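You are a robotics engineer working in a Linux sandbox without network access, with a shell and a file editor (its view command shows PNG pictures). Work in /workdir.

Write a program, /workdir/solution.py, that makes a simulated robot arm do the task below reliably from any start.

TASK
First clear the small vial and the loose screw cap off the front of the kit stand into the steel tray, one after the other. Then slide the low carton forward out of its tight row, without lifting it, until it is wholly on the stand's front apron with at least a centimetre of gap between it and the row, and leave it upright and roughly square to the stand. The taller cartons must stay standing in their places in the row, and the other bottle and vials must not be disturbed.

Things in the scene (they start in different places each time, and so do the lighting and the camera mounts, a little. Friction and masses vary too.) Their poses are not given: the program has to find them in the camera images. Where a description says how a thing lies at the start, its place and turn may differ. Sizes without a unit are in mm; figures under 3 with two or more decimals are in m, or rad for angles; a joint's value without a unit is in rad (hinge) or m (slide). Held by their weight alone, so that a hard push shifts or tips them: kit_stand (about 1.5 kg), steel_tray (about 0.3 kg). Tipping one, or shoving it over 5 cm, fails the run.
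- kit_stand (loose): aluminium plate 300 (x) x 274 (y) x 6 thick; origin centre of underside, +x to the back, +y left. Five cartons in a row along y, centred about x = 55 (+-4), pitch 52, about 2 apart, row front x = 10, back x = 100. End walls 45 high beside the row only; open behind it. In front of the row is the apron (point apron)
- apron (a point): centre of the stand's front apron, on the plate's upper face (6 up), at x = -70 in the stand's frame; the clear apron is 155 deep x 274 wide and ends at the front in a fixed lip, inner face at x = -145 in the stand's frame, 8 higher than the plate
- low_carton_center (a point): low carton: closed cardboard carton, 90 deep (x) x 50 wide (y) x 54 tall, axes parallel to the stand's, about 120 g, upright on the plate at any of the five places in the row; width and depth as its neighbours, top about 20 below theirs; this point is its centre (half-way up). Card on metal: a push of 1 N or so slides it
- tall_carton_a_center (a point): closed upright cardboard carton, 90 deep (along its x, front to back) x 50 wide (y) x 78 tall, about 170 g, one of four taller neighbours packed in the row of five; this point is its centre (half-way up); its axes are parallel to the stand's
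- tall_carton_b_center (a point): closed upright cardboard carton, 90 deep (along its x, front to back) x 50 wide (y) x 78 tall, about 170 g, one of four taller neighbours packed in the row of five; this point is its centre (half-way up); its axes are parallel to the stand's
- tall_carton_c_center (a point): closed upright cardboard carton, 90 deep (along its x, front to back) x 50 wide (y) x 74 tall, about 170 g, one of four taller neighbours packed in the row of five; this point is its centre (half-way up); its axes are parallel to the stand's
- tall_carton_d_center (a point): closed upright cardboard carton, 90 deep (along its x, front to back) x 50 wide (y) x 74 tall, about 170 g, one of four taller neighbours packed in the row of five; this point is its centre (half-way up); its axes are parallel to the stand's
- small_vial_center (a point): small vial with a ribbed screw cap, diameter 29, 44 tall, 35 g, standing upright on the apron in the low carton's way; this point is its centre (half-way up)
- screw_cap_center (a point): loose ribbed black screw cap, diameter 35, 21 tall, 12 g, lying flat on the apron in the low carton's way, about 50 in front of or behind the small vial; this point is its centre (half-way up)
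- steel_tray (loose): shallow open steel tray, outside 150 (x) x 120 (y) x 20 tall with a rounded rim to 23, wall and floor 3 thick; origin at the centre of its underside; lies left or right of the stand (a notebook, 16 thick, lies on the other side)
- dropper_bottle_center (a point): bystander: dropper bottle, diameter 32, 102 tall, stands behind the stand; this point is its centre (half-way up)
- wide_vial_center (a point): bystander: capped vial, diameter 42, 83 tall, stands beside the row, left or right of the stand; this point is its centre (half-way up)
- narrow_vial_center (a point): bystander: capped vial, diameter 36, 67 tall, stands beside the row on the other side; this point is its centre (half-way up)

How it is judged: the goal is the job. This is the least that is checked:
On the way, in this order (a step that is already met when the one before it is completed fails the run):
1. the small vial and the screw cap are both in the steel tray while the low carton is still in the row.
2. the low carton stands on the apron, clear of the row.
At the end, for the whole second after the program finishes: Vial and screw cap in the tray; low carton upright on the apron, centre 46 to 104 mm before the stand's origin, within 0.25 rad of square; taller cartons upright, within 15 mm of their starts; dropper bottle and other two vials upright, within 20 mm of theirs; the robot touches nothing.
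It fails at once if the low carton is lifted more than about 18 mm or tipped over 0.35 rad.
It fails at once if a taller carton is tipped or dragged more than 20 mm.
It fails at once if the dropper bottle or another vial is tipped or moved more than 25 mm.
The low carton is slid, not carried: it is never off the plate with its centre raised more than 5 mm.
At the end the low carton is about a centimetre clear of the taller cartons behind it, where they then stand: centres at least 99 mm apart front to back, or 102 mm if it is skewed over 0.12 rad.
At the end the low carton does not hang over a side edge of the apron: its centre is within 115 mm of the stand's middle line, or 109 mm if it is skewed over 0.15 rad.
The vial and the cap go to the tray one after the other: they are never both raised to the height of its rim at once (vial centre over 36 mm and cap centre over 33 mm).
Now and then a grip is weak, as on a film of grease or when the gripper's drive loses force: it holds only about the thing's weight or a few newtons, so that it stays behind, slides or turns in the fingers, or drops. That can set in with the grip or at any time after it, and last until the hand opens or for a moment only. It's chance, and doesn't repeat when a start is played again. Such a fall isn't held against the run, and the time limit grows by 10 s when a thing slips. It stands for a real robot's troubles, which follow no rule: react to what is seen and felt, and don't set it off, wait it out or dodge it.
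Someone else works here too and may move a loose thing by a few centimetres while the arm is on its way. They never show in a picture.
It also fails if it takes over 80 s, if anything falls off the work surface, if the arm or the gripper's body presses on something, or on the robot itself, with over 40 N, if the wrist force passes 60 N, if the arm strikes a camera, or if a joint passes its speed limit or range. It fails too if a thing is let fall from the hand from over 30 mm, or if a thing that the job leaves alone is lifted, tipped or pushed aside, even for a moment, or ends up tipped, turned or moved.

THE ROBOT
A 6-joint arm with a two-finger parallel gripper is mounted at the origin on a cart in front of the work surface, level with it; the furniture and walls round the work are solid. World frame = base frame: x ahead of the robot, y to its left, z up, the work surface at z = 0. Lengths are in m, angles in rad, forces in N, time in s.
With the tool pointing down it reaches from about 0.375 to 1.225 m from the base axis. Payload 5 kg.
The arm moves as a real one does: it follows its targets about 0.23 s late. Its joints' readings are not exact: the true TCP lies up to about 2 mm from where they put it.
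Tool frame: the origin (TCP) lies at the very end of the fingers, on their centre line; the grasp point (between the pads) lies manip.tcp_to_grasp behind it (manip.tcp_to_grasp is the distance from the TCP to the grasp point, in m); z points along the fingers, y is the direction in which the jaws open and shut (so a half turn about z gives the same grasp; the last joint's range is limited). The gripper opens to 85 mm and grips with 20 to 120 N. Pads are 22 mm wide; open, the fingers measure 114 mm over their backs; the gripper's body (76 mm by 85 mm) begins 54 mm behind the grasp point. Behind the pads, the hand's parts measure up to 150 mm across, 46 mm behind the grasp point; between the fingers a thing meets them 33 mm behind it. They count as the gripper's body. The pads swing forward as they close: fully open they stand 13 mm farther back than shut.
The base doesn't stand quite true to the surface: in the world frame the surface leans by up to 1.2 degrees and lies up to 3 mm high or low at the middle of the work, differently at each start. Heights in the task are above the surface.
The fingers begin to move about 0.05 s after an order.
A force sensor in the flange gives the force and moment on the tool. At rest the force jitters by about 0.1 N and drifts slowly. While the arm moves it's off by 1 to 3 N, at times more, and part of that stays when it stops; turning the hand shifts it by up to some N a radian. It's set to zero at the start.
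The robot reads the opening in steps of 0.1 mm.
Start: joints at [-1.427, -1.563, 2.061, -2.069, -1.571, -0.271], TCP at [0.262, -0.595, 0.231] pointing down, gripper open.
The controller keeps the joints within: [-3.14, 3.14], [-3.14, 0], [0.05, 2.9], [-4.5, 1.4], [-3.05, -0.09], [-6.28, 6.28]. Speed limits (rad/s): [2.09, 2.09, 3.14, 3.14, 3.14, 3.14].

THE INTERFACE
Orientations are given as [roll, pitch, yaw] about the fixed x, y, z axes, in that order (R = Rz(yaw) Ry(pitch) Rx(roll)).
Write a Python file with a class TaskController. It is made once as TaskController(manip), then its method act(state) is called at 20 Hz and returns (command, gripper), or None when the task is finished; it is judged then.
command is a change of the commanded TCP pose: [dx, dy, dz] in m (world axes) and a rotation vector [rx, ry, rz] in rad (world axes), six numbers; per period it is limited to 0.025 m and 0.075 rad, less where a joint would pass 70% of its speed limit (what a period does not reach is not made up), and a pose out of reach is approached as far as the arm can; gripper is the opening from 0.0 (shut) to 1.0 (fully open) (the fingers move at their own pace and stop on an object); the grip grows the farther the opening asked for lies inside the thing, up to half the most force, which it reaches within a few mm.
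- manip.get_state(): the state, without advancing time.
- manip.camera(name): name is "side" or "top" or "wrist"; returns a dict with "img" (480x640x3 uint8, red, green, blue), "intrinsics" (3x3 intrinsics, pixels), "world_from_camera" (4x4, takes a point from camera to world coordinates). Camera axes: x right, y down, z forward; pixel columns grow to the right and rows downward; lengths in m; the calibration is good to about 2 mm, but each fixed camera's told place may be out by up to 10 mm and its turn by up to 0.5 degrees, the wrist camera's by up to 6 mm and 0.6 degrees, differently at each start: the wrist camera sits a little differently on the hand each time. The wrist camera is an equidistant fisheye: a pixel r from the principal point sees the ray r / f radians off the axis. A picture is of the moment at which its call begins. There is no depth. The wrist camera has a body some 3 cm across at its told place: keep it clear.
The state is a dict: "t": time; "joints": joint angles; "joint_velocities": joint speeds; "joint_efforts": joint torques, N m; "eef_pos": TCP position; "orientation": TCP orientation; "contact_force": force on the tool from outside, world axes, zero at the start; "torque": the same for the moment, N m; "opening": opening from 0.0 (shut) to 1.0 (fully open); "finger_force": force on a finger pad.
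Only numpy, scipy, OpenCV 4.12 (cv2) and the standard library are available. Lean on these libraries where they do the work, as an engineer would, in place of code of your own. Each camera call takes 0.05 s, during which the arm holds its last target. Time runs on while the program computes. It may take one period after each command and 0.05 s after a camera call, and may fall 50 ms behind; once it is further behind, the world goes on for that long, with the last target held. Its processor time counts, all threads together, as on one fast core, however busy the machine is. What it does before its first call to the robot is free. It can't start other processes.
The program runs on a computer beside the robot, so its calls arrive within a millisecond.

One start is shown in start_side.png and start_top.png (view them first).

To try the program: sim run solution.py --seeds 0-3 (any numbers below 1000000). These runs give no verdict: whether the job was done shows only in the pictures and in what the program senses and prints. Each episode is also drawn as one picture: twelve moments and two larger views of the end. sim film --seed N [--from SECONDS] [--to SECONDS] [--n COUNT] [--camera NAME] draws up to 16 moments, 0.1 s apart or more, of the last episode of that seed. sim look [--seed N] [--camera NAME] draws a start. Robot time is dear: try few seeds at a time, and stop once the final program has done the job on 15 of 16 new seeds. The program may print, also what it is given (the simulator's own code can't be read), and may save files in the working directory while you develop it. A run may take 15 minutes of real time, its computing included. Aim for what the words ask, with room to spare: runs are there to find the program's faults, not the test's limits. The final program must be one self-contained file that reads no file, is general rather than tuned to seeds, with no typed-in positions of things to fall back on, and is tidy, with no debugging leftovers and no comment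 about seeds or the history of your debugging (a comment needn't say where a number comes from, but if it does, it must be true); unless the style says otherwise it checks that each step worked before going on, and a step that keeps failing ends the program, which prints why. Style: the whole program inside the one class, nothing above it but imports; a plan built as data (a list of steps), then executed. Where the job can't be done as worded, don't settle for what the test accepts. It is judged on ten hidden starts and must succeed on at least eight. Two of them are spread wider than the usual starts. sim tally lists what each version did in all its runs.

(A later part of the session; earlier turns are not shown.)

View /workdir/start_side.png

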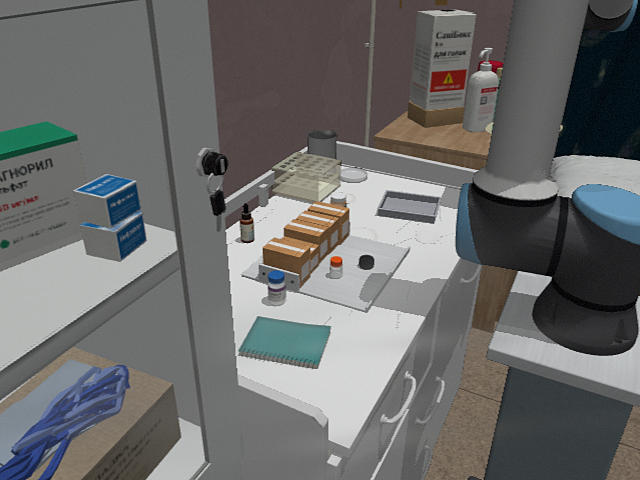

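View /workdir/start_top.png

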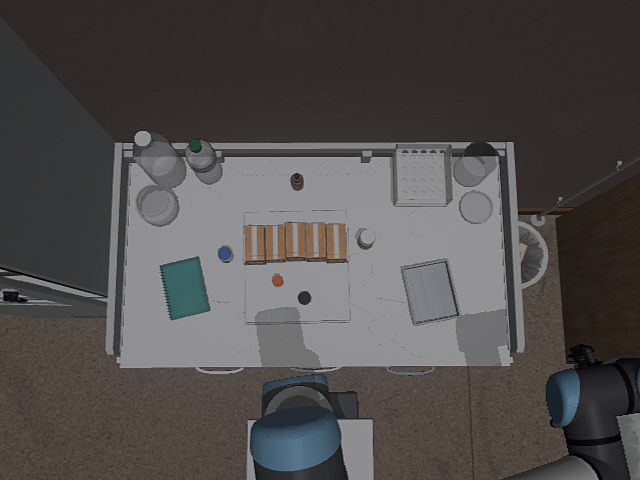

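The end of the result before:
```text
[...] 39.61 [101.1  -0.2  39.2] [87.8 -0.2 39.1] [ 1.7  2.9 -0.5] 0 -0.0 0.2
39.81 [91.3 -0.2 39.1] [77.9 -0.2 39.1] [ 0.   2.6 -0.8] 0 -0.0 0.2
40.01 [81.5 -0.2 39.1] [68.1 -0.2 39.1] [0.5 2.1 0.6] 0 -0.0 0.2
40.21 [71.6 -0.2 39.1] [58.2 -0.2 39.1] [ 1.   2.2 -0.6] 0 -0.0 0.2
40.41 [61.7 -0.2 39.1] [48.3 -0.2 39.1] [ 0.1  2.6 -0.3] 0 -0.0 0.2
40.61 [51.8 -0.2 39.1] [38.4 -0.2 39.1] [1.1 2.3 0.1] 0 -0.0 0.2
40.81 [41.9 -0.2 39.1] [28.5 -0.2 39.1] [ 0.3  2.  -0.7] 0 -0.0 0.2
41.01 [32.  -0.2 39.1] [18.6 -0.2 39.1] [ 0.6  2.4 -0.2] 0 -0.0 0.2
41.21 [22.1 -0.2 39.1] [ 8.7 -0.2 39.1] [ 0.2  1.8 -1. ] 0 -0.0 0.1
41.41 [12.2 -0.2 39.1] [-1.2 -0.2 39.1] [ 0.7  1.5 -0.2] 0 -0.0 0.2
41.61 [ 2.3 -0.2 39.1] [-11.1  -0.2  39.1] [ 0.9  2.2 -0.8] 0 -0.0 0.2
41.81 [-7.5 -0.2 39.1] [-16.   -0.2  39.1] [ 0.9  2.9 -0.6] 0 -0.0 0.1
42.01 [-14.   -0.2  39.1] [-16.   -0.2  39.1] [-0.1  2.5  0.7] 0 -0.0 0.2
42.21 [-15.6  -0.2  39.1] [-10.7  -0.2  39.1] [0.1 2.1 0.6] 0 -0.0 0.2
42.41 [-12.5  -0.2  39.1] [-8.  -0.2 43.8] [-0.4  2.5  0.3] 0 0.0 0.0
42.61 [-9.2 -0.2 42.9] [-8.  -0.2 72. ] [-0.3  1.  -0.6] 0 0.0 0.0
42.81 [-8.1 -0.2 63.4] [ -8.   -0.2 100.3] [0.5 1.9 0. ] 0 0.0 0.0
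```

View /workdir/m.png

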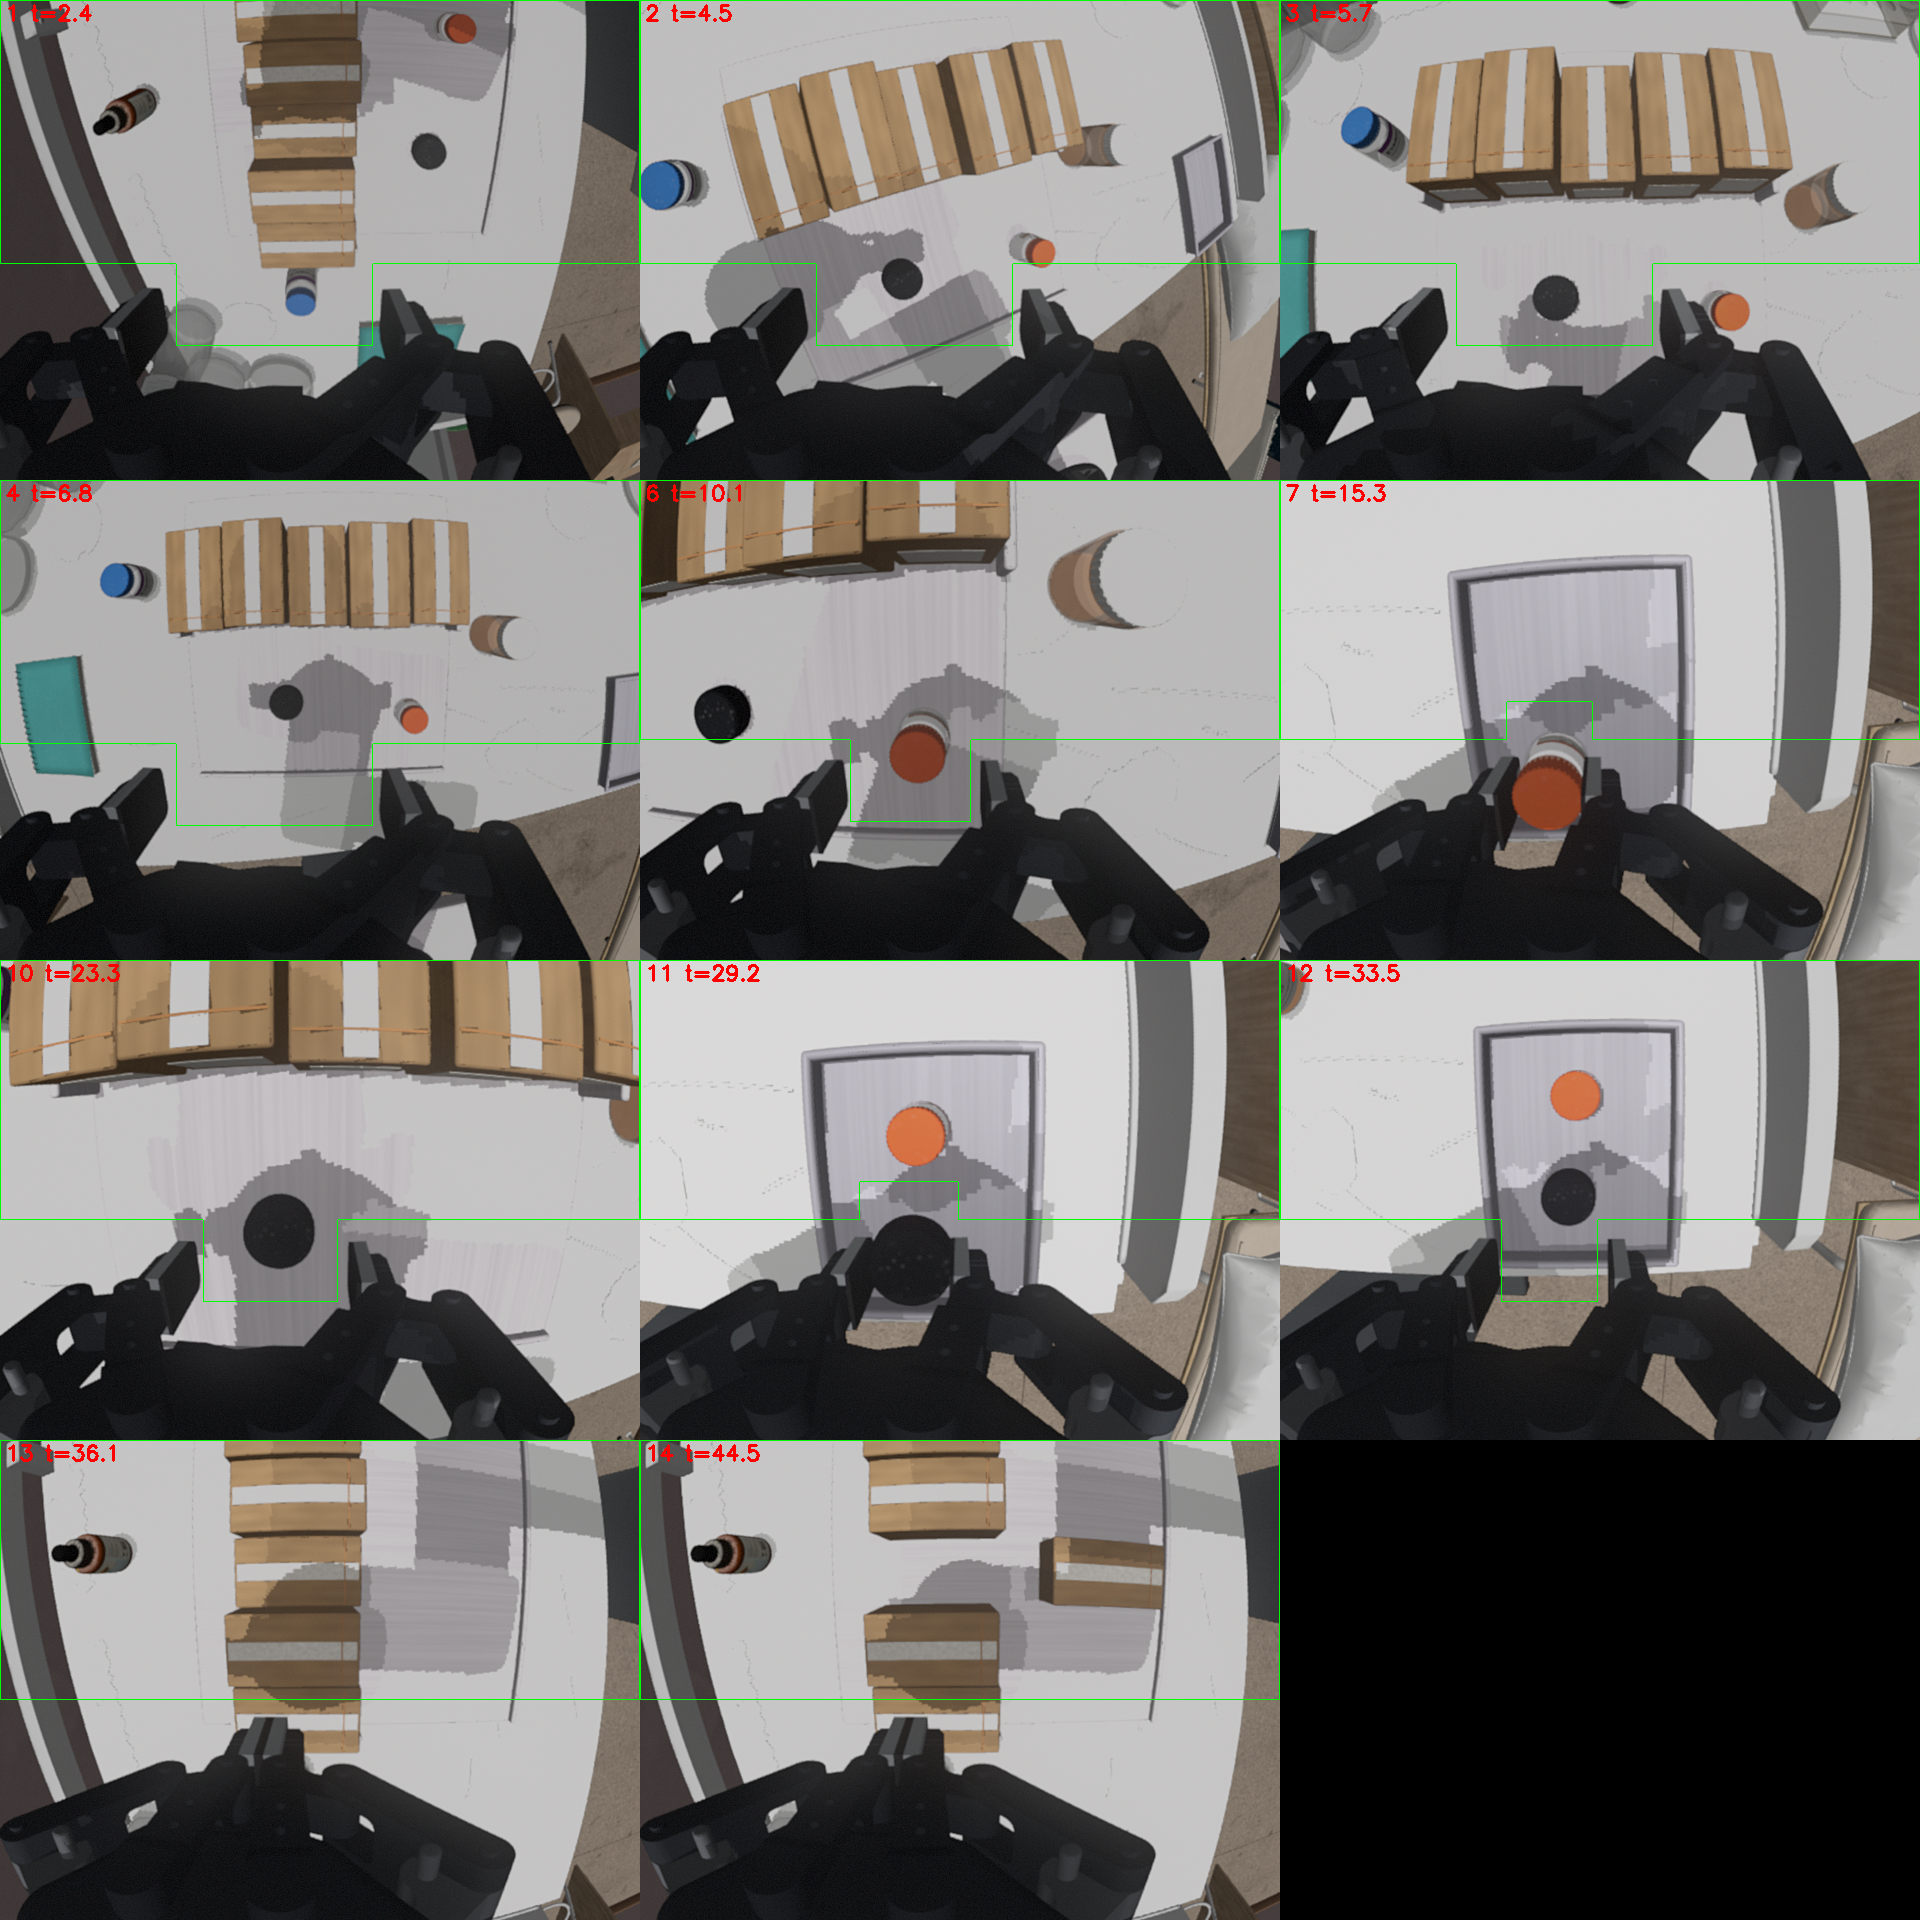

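```bash
cd /workdir; sim run dev/run.py --seeds 11,15,20,23,24,25 > o.txt; grep -v "view 4\|^    \[[0-9].*mount" o.txt
```

```text
seed 11: ran (44.91 s, 1.26 s of it while the program computed)
  peaks (forces smoothed over 0.04 s; joint_speed as a share of its limit): {'wrist_N': 11.8, 'joint_speed': 0.47}
  printed:
       tray [-88.  308.  349.1] 0.56
    [  6.7 s] the low carton is number 1 from the right
    [  6.7 s] done: survey the scene
       grasp [-108.9  -32.9    0. ] 0.028 0.055 room 0.0287
       8.9 view 5 vial (array([-110. ,  -32.9]), None)
       grasp [-110.   -32.9    0. ] 0.028 0.055 room 0.0278
       9.8 view 6 vial (array([-110.1,  -32.8]), None)
       slot [32.  0.] -0.0 width 0.0267
       tray [-92.  316.  314.2] 0.65
       slot [32. -0.] -0.0 width 0.0267
       19.8 view 8 vial (array([-61.4, 325.2]), None)
    [ 19.8 s] done: put the vial in the tray
       grasp [-41.3 -83.4   0. ] 0.012 0.061 room 0.0073
       21.8 view 9 cap (array([-42.5, -83.2]), None)
       grasp [-42.5 -83.2   0. ] 0.012 0.061 room 0.0086
       22.9 view 10 cap (array([-43.5, -83. ]), None)
       slot [-32.  -8.] -0.0 width 0.0322
       tray [-92.  316.  349.1] 0.66
       28.4 view 11 vial (array([-61.6, 325.5]), None)
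       slot [-32.  -8.] -0.0 width 0.0322
       32.7 view 12 cap (array([-119.7,  296.7]), None)
    [ 32.7 s] done: put the cap in the tray
    [ 43.6 s] the low carton is at x -75 mm, y -104 mm, skew -0.00 rad, 39 mm clear of its neighbours, which moved 0 mm
    [ 43.6 s] done: slide the low carton out
    data/r_0.2907_0.0080.pkl [array([  47.5, -186.5]), array([  1. , 177.5])]
seed 15: ran (44.06 s, 1.31 s of it while the program computed)
  peaks (forces smoothed over 0.04 s; joint_speed as a share of its limit): {'wrist_N': 13.85, 'joint_speed': 0.52}
  printed:
       tray [-98.  236.  -69.8] 0.57
    [  7.0 s] the low carton is number 1 from the right
    [  7.0 s] done: survey the scene
       grasp [-52.  -32.3   0. ] 0.028 0.055 room 0.0247
       9.4 view 5 vial (array([-52.2, -32.1]), None)
       grasp [-52.2 -32.1   0. ] 0.028 0.055 room 0.0249
       10.3 view 6 vial (array([-52.5, -32. ]), None)
       slot [32. -0.] -0.0 width 0.0267
       tray [ -96.   240.  -104.7] 0.59
       slot [32. -0.] 0.0 width 0.0267
       19.9 view 8 vial (array([-63.8, 236.9]), None)
    [ 19.9 s] done: put the vial in the tray
       grasp [-112.9 -112.6    0. ] 0.012 0.061 room 0.0211
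       21.8 view 9 cap (array([-113.1, -113.4]), None)
       grasp [-113.1 -113.4    0. ] 0.012 0.061 room 0.0209
       22.8 view 10 cap (array([-113.7, -113.1]), None)
       slot [-32.  -8.] 0.0 width 0.032
       tray [ -96.   240.  -104.7] 0.59
       28.1 view 11 vial (array([-63.6, 236.9]), None)
       slot [-32.  -8.] 0.0 width 0.032
       32.3 view 12 cap (array([-129.,  236.]), None)
    [ 32.3 s] done: put the cap in the tray
    [ 42.7 s] the low carton is at x -75 mm, y -104 mm, skew -0.01 rad, 40 mm clear of its neighbours, which moved 0 mm
    [ 42.7 s] done: slide the low carton out
    data/r_0.3044_-0.0416.pkl [array([  38.5, -188. ]), array([ 29.5, 188. ])]
seed 20: ran (44.48 s, 1.53 s of it while the program computed)
  peaks (forces smoothed over 0.04 s; joint_speed as a share of its limit): {'wrist_N': 11.16, 'joint_speed': 0.53}; upsets: ['steel_tray was moved 26 mm at 0.8 s']
  printed:
       tray [-118.  -328.   139.6] 0.5
    [  6.7 s] the low carton is number 1 from the right
    [  6.7 s] done: survey the scene
       grasp [ -69.5  -85.7 -698.1] 0.028 0.055 room 0.0172
       9.3 view 5 vial (array([-70.8, -85.6]), None)
       grasp [ -70.8  -85.6 -698.1] 0.028 0.055 room 0.0167
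       10.2 view 6 vial (array([-70.8, -85.8]), None)
       slot [32.  0.] -0.0 width 0.0267
       tray [-138.  -304.   104.7] 0.48
    [ 15.0 s] the tray is 31 mm from where it was expected
       slot [32. -0.] -0.0 width 0.0267
       tray [-138.  -304.   104.7] 0.55
       slot [32. -0.] -0.0 width 0.0267
       20.6 view 9 vial (array([-106.8, -300.9]), None)
    [ 20.6 s] done: put the vial in the tray
       grasp [-71.7 -20.    0. ] 0.012 0.061 room 0.0377
       22.3 view 10 cap (array([-73.3, -20.4]), None)
       grasp [-73.3 -20.4   0. ] 0.012 0.061 room 0.0393
       23.3 view 11 cap (array([-74.1, -20.6]), None)
       slot [-32.   8.] -0.0 width 0.032
       tray [-138.  -304.   104.7] 0.55
       28.3 view 12 vial (array([-106.7, -300.4]), None)
       slot [-32.   8.] -0.0 width 0.032
       32.5 view 13 cap (array([-170.2, -299.4]), None)
    [ 32.5 s] done: put the cap in the tray
    [ 43.1 s] the low carton is at x -74 mm, y -104 mm, skew -0.00 rad, 37 mm clear of its neighbours, which moved 0 mm
    [ 43.1 s] done: slide the low carton out
    data/r_0.3152_0.0258.pkl [array([   2.5, -183.5]), array([ 70., 179.])]
seed 23: ran (44.99 s, 1.39 s of it while the program computed)
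  peaks (forces smoothed over 0.04 s; joint_speed as a share of its limit): {'wrist_N': 12.31, 'joint_speed': 0.5}; upsets: ['steel_tray was moved 27 mm at 9.6 s']
  printed:
       tray [-112.   326.    69.8] 0.62
    [  6.8 s] the low carton is number 4 from the right
    [  6.8 s] done: survey the scene
       grasp [-88.3  54.1   0. ] 0.028 0.055 room 0.0188
       9.2 view 5 vial (array([-89.5,  53.7]), None)
       grasp [-89.5  53.7   0. ] 0.028 0.055 room 0.019
       10.1 view 6 vial (array([-89.7,  53.7]), None)
       slot [32. -0.] 0.0 width 0.0266
       tray [-98.  344.  104.7] 0.63
    [ 15.0 s] the tray is 23 mm from where it was expected
       slot [32. -0.] -0.0 width 0.0266
       tray [-96.  346.  104.7] 0.64
       slot [32. -0.] -0.0 width 0.0266
       20.6 view 9 vial (array([-63.8, 349. ]), None)
    [ 20.6 s] done: put the vial in the tray
       grasp [-62.2 -16.4   0. ] 0.012 0.061 room 0.0282
       22.4 view 10 cap (array([-63.5, -16.8]), None)
       grasp [-63.5 -16.8   0. ] 0.012 0.061 room 0.0295
       23.5 view 11 cap (array([-64.1, -16.7]), None)
       slot [-32.  -8.] -0.0 width 0.032
       tray [-96.  346.  104.7] 0.63
       28.9 view 12 vial (array([-64.1, 349. ]), None)
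       slot [-32.  -8.] -0.0 width 0.032
       33.0 view 13 cap (array([-126.3,  334.2]), None)
    [ 33.0 s] done: put the cap in the tray
    [ 43.6 s] the low carton is at x -75 mm, y 52 mm, skew -0.01 rad, 36 mm clear of its neighbours, which moved 0 mm
    [ 43.6 s] done: slide the low carton out
    data/r_0.2993_0.0141.pkl [array([  22., -179.]), array([ 32.5, 183.5])]
seed 24: ran (48.97 s, 1.47 s of it while the program computed)
  peaks (forces smoothed over 0.04 s; joint_speed as a share of its limit): {'wrist_N': 11.76, 'joint_speed': 0.54}; upsets: ['steel_tray was moved 35 mm at 14.8 s']
  printed:
       tray [ -28.   480.  -209.4] 0.59
    [  6.5 s] the low carton is number 1 from the right
    [  6.5 s] done: survey the scene
       grasp [-107.6 -101.4    0. ] 0.028 0.055 room 0.021
       9.0 view 5 vial (array([-111. , -101.5]), None)
       grasp [-111.  -101.5    0. ] 0.028 0.055 room 0.0242
       9.9 view 6 vial (array([-111.3, -101.2]), None)
       slot [32.  0.] -0.0 width 0.0267
       tray [ -58.   470.  -174.5] 0.53
    [ 16.6 s] the tray is 32 mm from where it was expected
       slot [32.  0.] 0.0 width 0.0267
       tray [ -58.   472.  -174.5] 0.58
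       slot [32.  0.] 0.0 width 0.0267
       22.3 view 9 vial (array([-26.2, 466.2]), None)
    [ 22.3 s] done: put the vial in the tray
       grasp [ -61.3 -113.4    0. ] 0.012 0.061 room 0.0173
       24.8 view 10 cap (array([ -62.9, -113.5]), None)
       grasp [ -62.9 -113.5    0. ] 0.012 0.061 room 0.0184
       25.8 view 11 cap (array([ -64. , -113.2]), None)
       slot [-32.  -8.] 0.0 width 0.0322
       tray [ -58.   472.  -174.5] 0.58
       32.4 view 12 vial (array([-26.5, 466.2]), None)
       slot [-32.  -8.] 0.0 width 0.0322
       36.6 view 13 cap (array([-90.4, 470. ]), None)
    [ 36.6 s] done: put the cap in the tray
    [ 47.6 s] the low carton is at x -74 mm, y -104 mm, skew -0.00 rad, 41 mm clear of its neighbours, which moved 0 mm
    [ 47.6 s] done: slide the low carton out
    data/r_0.3046_-0.0243.pkl [array([   7., -179.]), array([ 55. , 183.5])]
seed 25: ran (43.53 s, 1.32 s of it while the program computed)
  peaks (forces smoothed over 0.04 s; joint_speed as a share of its limit): {'wrist_N': 11.38, 'joint_speed': 0.52}
  printed:
       tray [ -42.  -334.  -209.4] 0.58
    [  6.8 s] the low carton is number 2 from the right
    [  6.8 s] done: survey the scene
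       grasp [-90.  -92.1   0. ] 0.028 0.055 room 0.0221
       9.2 view 5 vial (array([-90.6, -92.1]), None)
       grasp [-90.6 -92.1   0. ] 0.028 0.055 room 0.022
       10.1 view 6 vial (array([-91. , -92.1]), None)
       slot [32.  0.] -0.0 width 0.0267
       tray [ -44.  -336.  -174.5] 0.64
       slot [32.  0.] 0.0 width 0.0267
       19.5 view 8 vial (array([ -12.8, -341.8]), None)
    [ 19.5 s] done: put the vial in the tray
       grasp [-106.4  -15.4    0. ] 0.012 0.061 room 0.0276
       21.3 view 9 cap (array([-107.7,  -15.2]), None)
       grasp [-107.7  -15.2    0. ] 0.012 0.061 room 0.0263
       22.4 view 10 cap (array([-108.5,  -15.2]), None)
       slot [-32.   8.] 0.0 width 0.032
       tray [ -44.  -336.  -174.5] 0.64
       27.5 view 11 vial (array([ -13. , -341.3]), None)
       slot [-32.   8.] 0.0 width 0.032
       31.7 view 12 cap (array([ -74. , -323.7]), None)
    [ 31.7 s] done: put the cap in the tray
    [ 42.2 s] the low carton is at x -74 mm, y -52 mm, skew 0.00 rad, 36 mm clear of its neighbours, which moved 0 mm
    [ 42.2 s] done: slide the low carton out
    data/r_0.3335_0.0201.pkl [array([  67., -182.]), array([ 14.5, 182. ])]
seed 11 drawn, picture: /workdir/pics/film_20_11.png
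seed 15 drawn, picture: /workdir/pics/film_20_15.png
seed 20 drawn, picture: /workdir/pics/film_20_20.png
seed 23 drawn, picture: /workdir/pics/film_20_23.png
seed 24 drawn, picture: /workdir/pics/film_20_24.png
seed 25 drawn, picture: /workdir/pics/film_20_25.png
6 run
```

```bash
cd /workdir; cat > dev/inj.py <<'E'

_B=TaskController
class TaskController(_B):
    done=set()
    def carry(s,g,x,y,yaw):
        name='cap' if g.width>.03 else 'vial'
        if name not in s.done:
            s.done.add(name); p=s.where(); q=p[:2]+FRAC*(np.array([x,y])-p[:2]); q[0]=min(q[0],-.08)
            tilt=(0,-.75) if name=='vial' else (0,-.3)
            yield from s.move(s.down(*q,.06,p[3],tilt),speed=.18)
            j=s.jaws; yield from s.set_jaws(.05); yield from s.move(s.down(*q,.09,p[3],tilt),speed=.18,settle=False); s.jaws=j
            yield from s.move(s.down(*q,.08,p[3]),speed=.18)
        yield from super().carry(g,x,y,yaw)
    def set_down(s,g,x,y,yaw,level):
        yield from super().set_down(g,x,y,yaw,level-(0.010 if g.width>.03 else 0))
E
(cat solution.py dev/rec.py dev/inj.py; echo "FRAC=0.15") > dev/run.py; sim run dev/run.py --seeds 3 > o.txt;  (cat solution.py dev/rec.py dev/inj.py; echo "FRAC=0.55") > dev/run.py; sim run dev/run.py --seeds 12 >> o.txt; grep -v "view 4\|^    \[[0-9].*mount" o.txt
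```

```text
seed 3: ran (26.05 s, 1.1 s of it while the program computed)
  peaks (forces smoothed over 0.04 s; joint_speed as a share of its limit): {'wrist_N': 8.71, 'joint_speed': 0.68}; upsets: ['steel_tray was moved 25 mm at 14.0 s']
  printed:
       tray [ -94.   328.  -139.6] 0.62
    [  6.8 s] the low carton is number 3 from the right
    [  6.8 s] done: survey the scene
       grasp [-64.7 -17.9   0. ] 0.028 0.055 room 0.0351
       9.2 view 5 vial (array([-65.6, -18.4]), None)
       grasp [-65.6 -18.4   0. ] 0.028 0.055 room 0.0358
       10.1 view 6 vial (array([-65.8, -18.6]), None)
       slot [32. -0.] 0.0 width 0.0284
    [ 17.7 s] could not put the vial in the tray: the arm did not get where it was sent
       18.6 view 7 vial None
       20.6 view 8 vial (array([-35.1, -94. ]), np.float64(1.9531743714549914))
    [ 20.6 s] could not put the vial in the tray: there is no room for the fingers round it
       20.6 view 9 vial None
       21.7 view 10 vial None
       22.6 view 11 vial (array([-35.1, -94. ]), np.float64(1.9228616725528433))
    [ 22.6 s] could not put the vial in the tray: there is no room for the fingers round it
       22.6 view 12 vial None
       23.7 view 13 vial None
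       24.7 view 14 vial (array([-35.1, -94. ]), np.float64(1.9219798538675892))
    [ 24.7 s] could not put the vial in the tray: there is no room for the fingers round it
    [ 24.7 s] giving up: failed 4 times to put the vial in the tray
    data/r_0.2980_-0.0170.pkl [array([  22. , -177.5]), array([ 29.5, 185. ])]
seed 3 drawn, picture: /workdir/pics/film_21_3.png
1 run
seed 12: ran (32.49 s, 0.99 s of it while the program computed)
  peaks (forces smoothed over 0.04 s; joint_speed as a share of its limit): {'wrist_N': 8.21, 'joint_speed': 0.5}
  printed:
       tray [ -76.  -344.   -69.8] 0.6
    [  6.8 s] the low carton is number 3 from the right
    [  6.8 s] done: survey the scene
       grasp [-47.8  -3.    0. ] 0.028 0.055 room 0.0219
       9.0 view 5 vial (array([-48.4,  -3.4]), None)
       grasp [-48.4  -3.4   0. ] 0.028 0.055 room 0.0223
       9.9 view 6 vial (array([-48.6,  -3.4]), None)
    [ 12.7 s] could not put the vial in the tray: it slipped out of the fingers
       13.6 view 7 vial None
       15.7 view 8 vial (array([-49.5,  -2. ]), None)
       grasp [-49.5  -2.    0. ] 0.028 0.055 room 0.023
       17.8 view 9 vial (array([-48.4,  -2.8]), None)
       grasp [-48.4  -2.8   0. ] 0.028 0.055 room 0.0223
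       18.7 view 10 vial (array([-48.6,  -2.8]), None)
       slot [32.  0.] -0.0 width 0.0267
    [ 27.1 s] could not put the vial in the tray: the arm did not get where it was sent
       28.0 view 11 vial None
       30.1 view 12 vial (array([-44.2, -30.8]), np.float64(1.768662352904245))
    [ 30.1 s] could not put the vial in the tray: there is no room for the fingers round it
       30.1 view 13 vial None
       31.1 view 14 vial (array([-44.3, -32.3]), np.float64(1.8107404013823514))
    [ 31.1 s] could not put the vial in the tray: there is no room for the fingers round it
    [ 31.1 s] giving up: failed 4 times to put the vial in the tray
    data/r_0.2855_0.0074.pkl [array([  16. , -177.5]), array([ 38.5, 185. ])]
seed 12 drawn, picture: /workdir/pics/film_22_12.png
1 run
```

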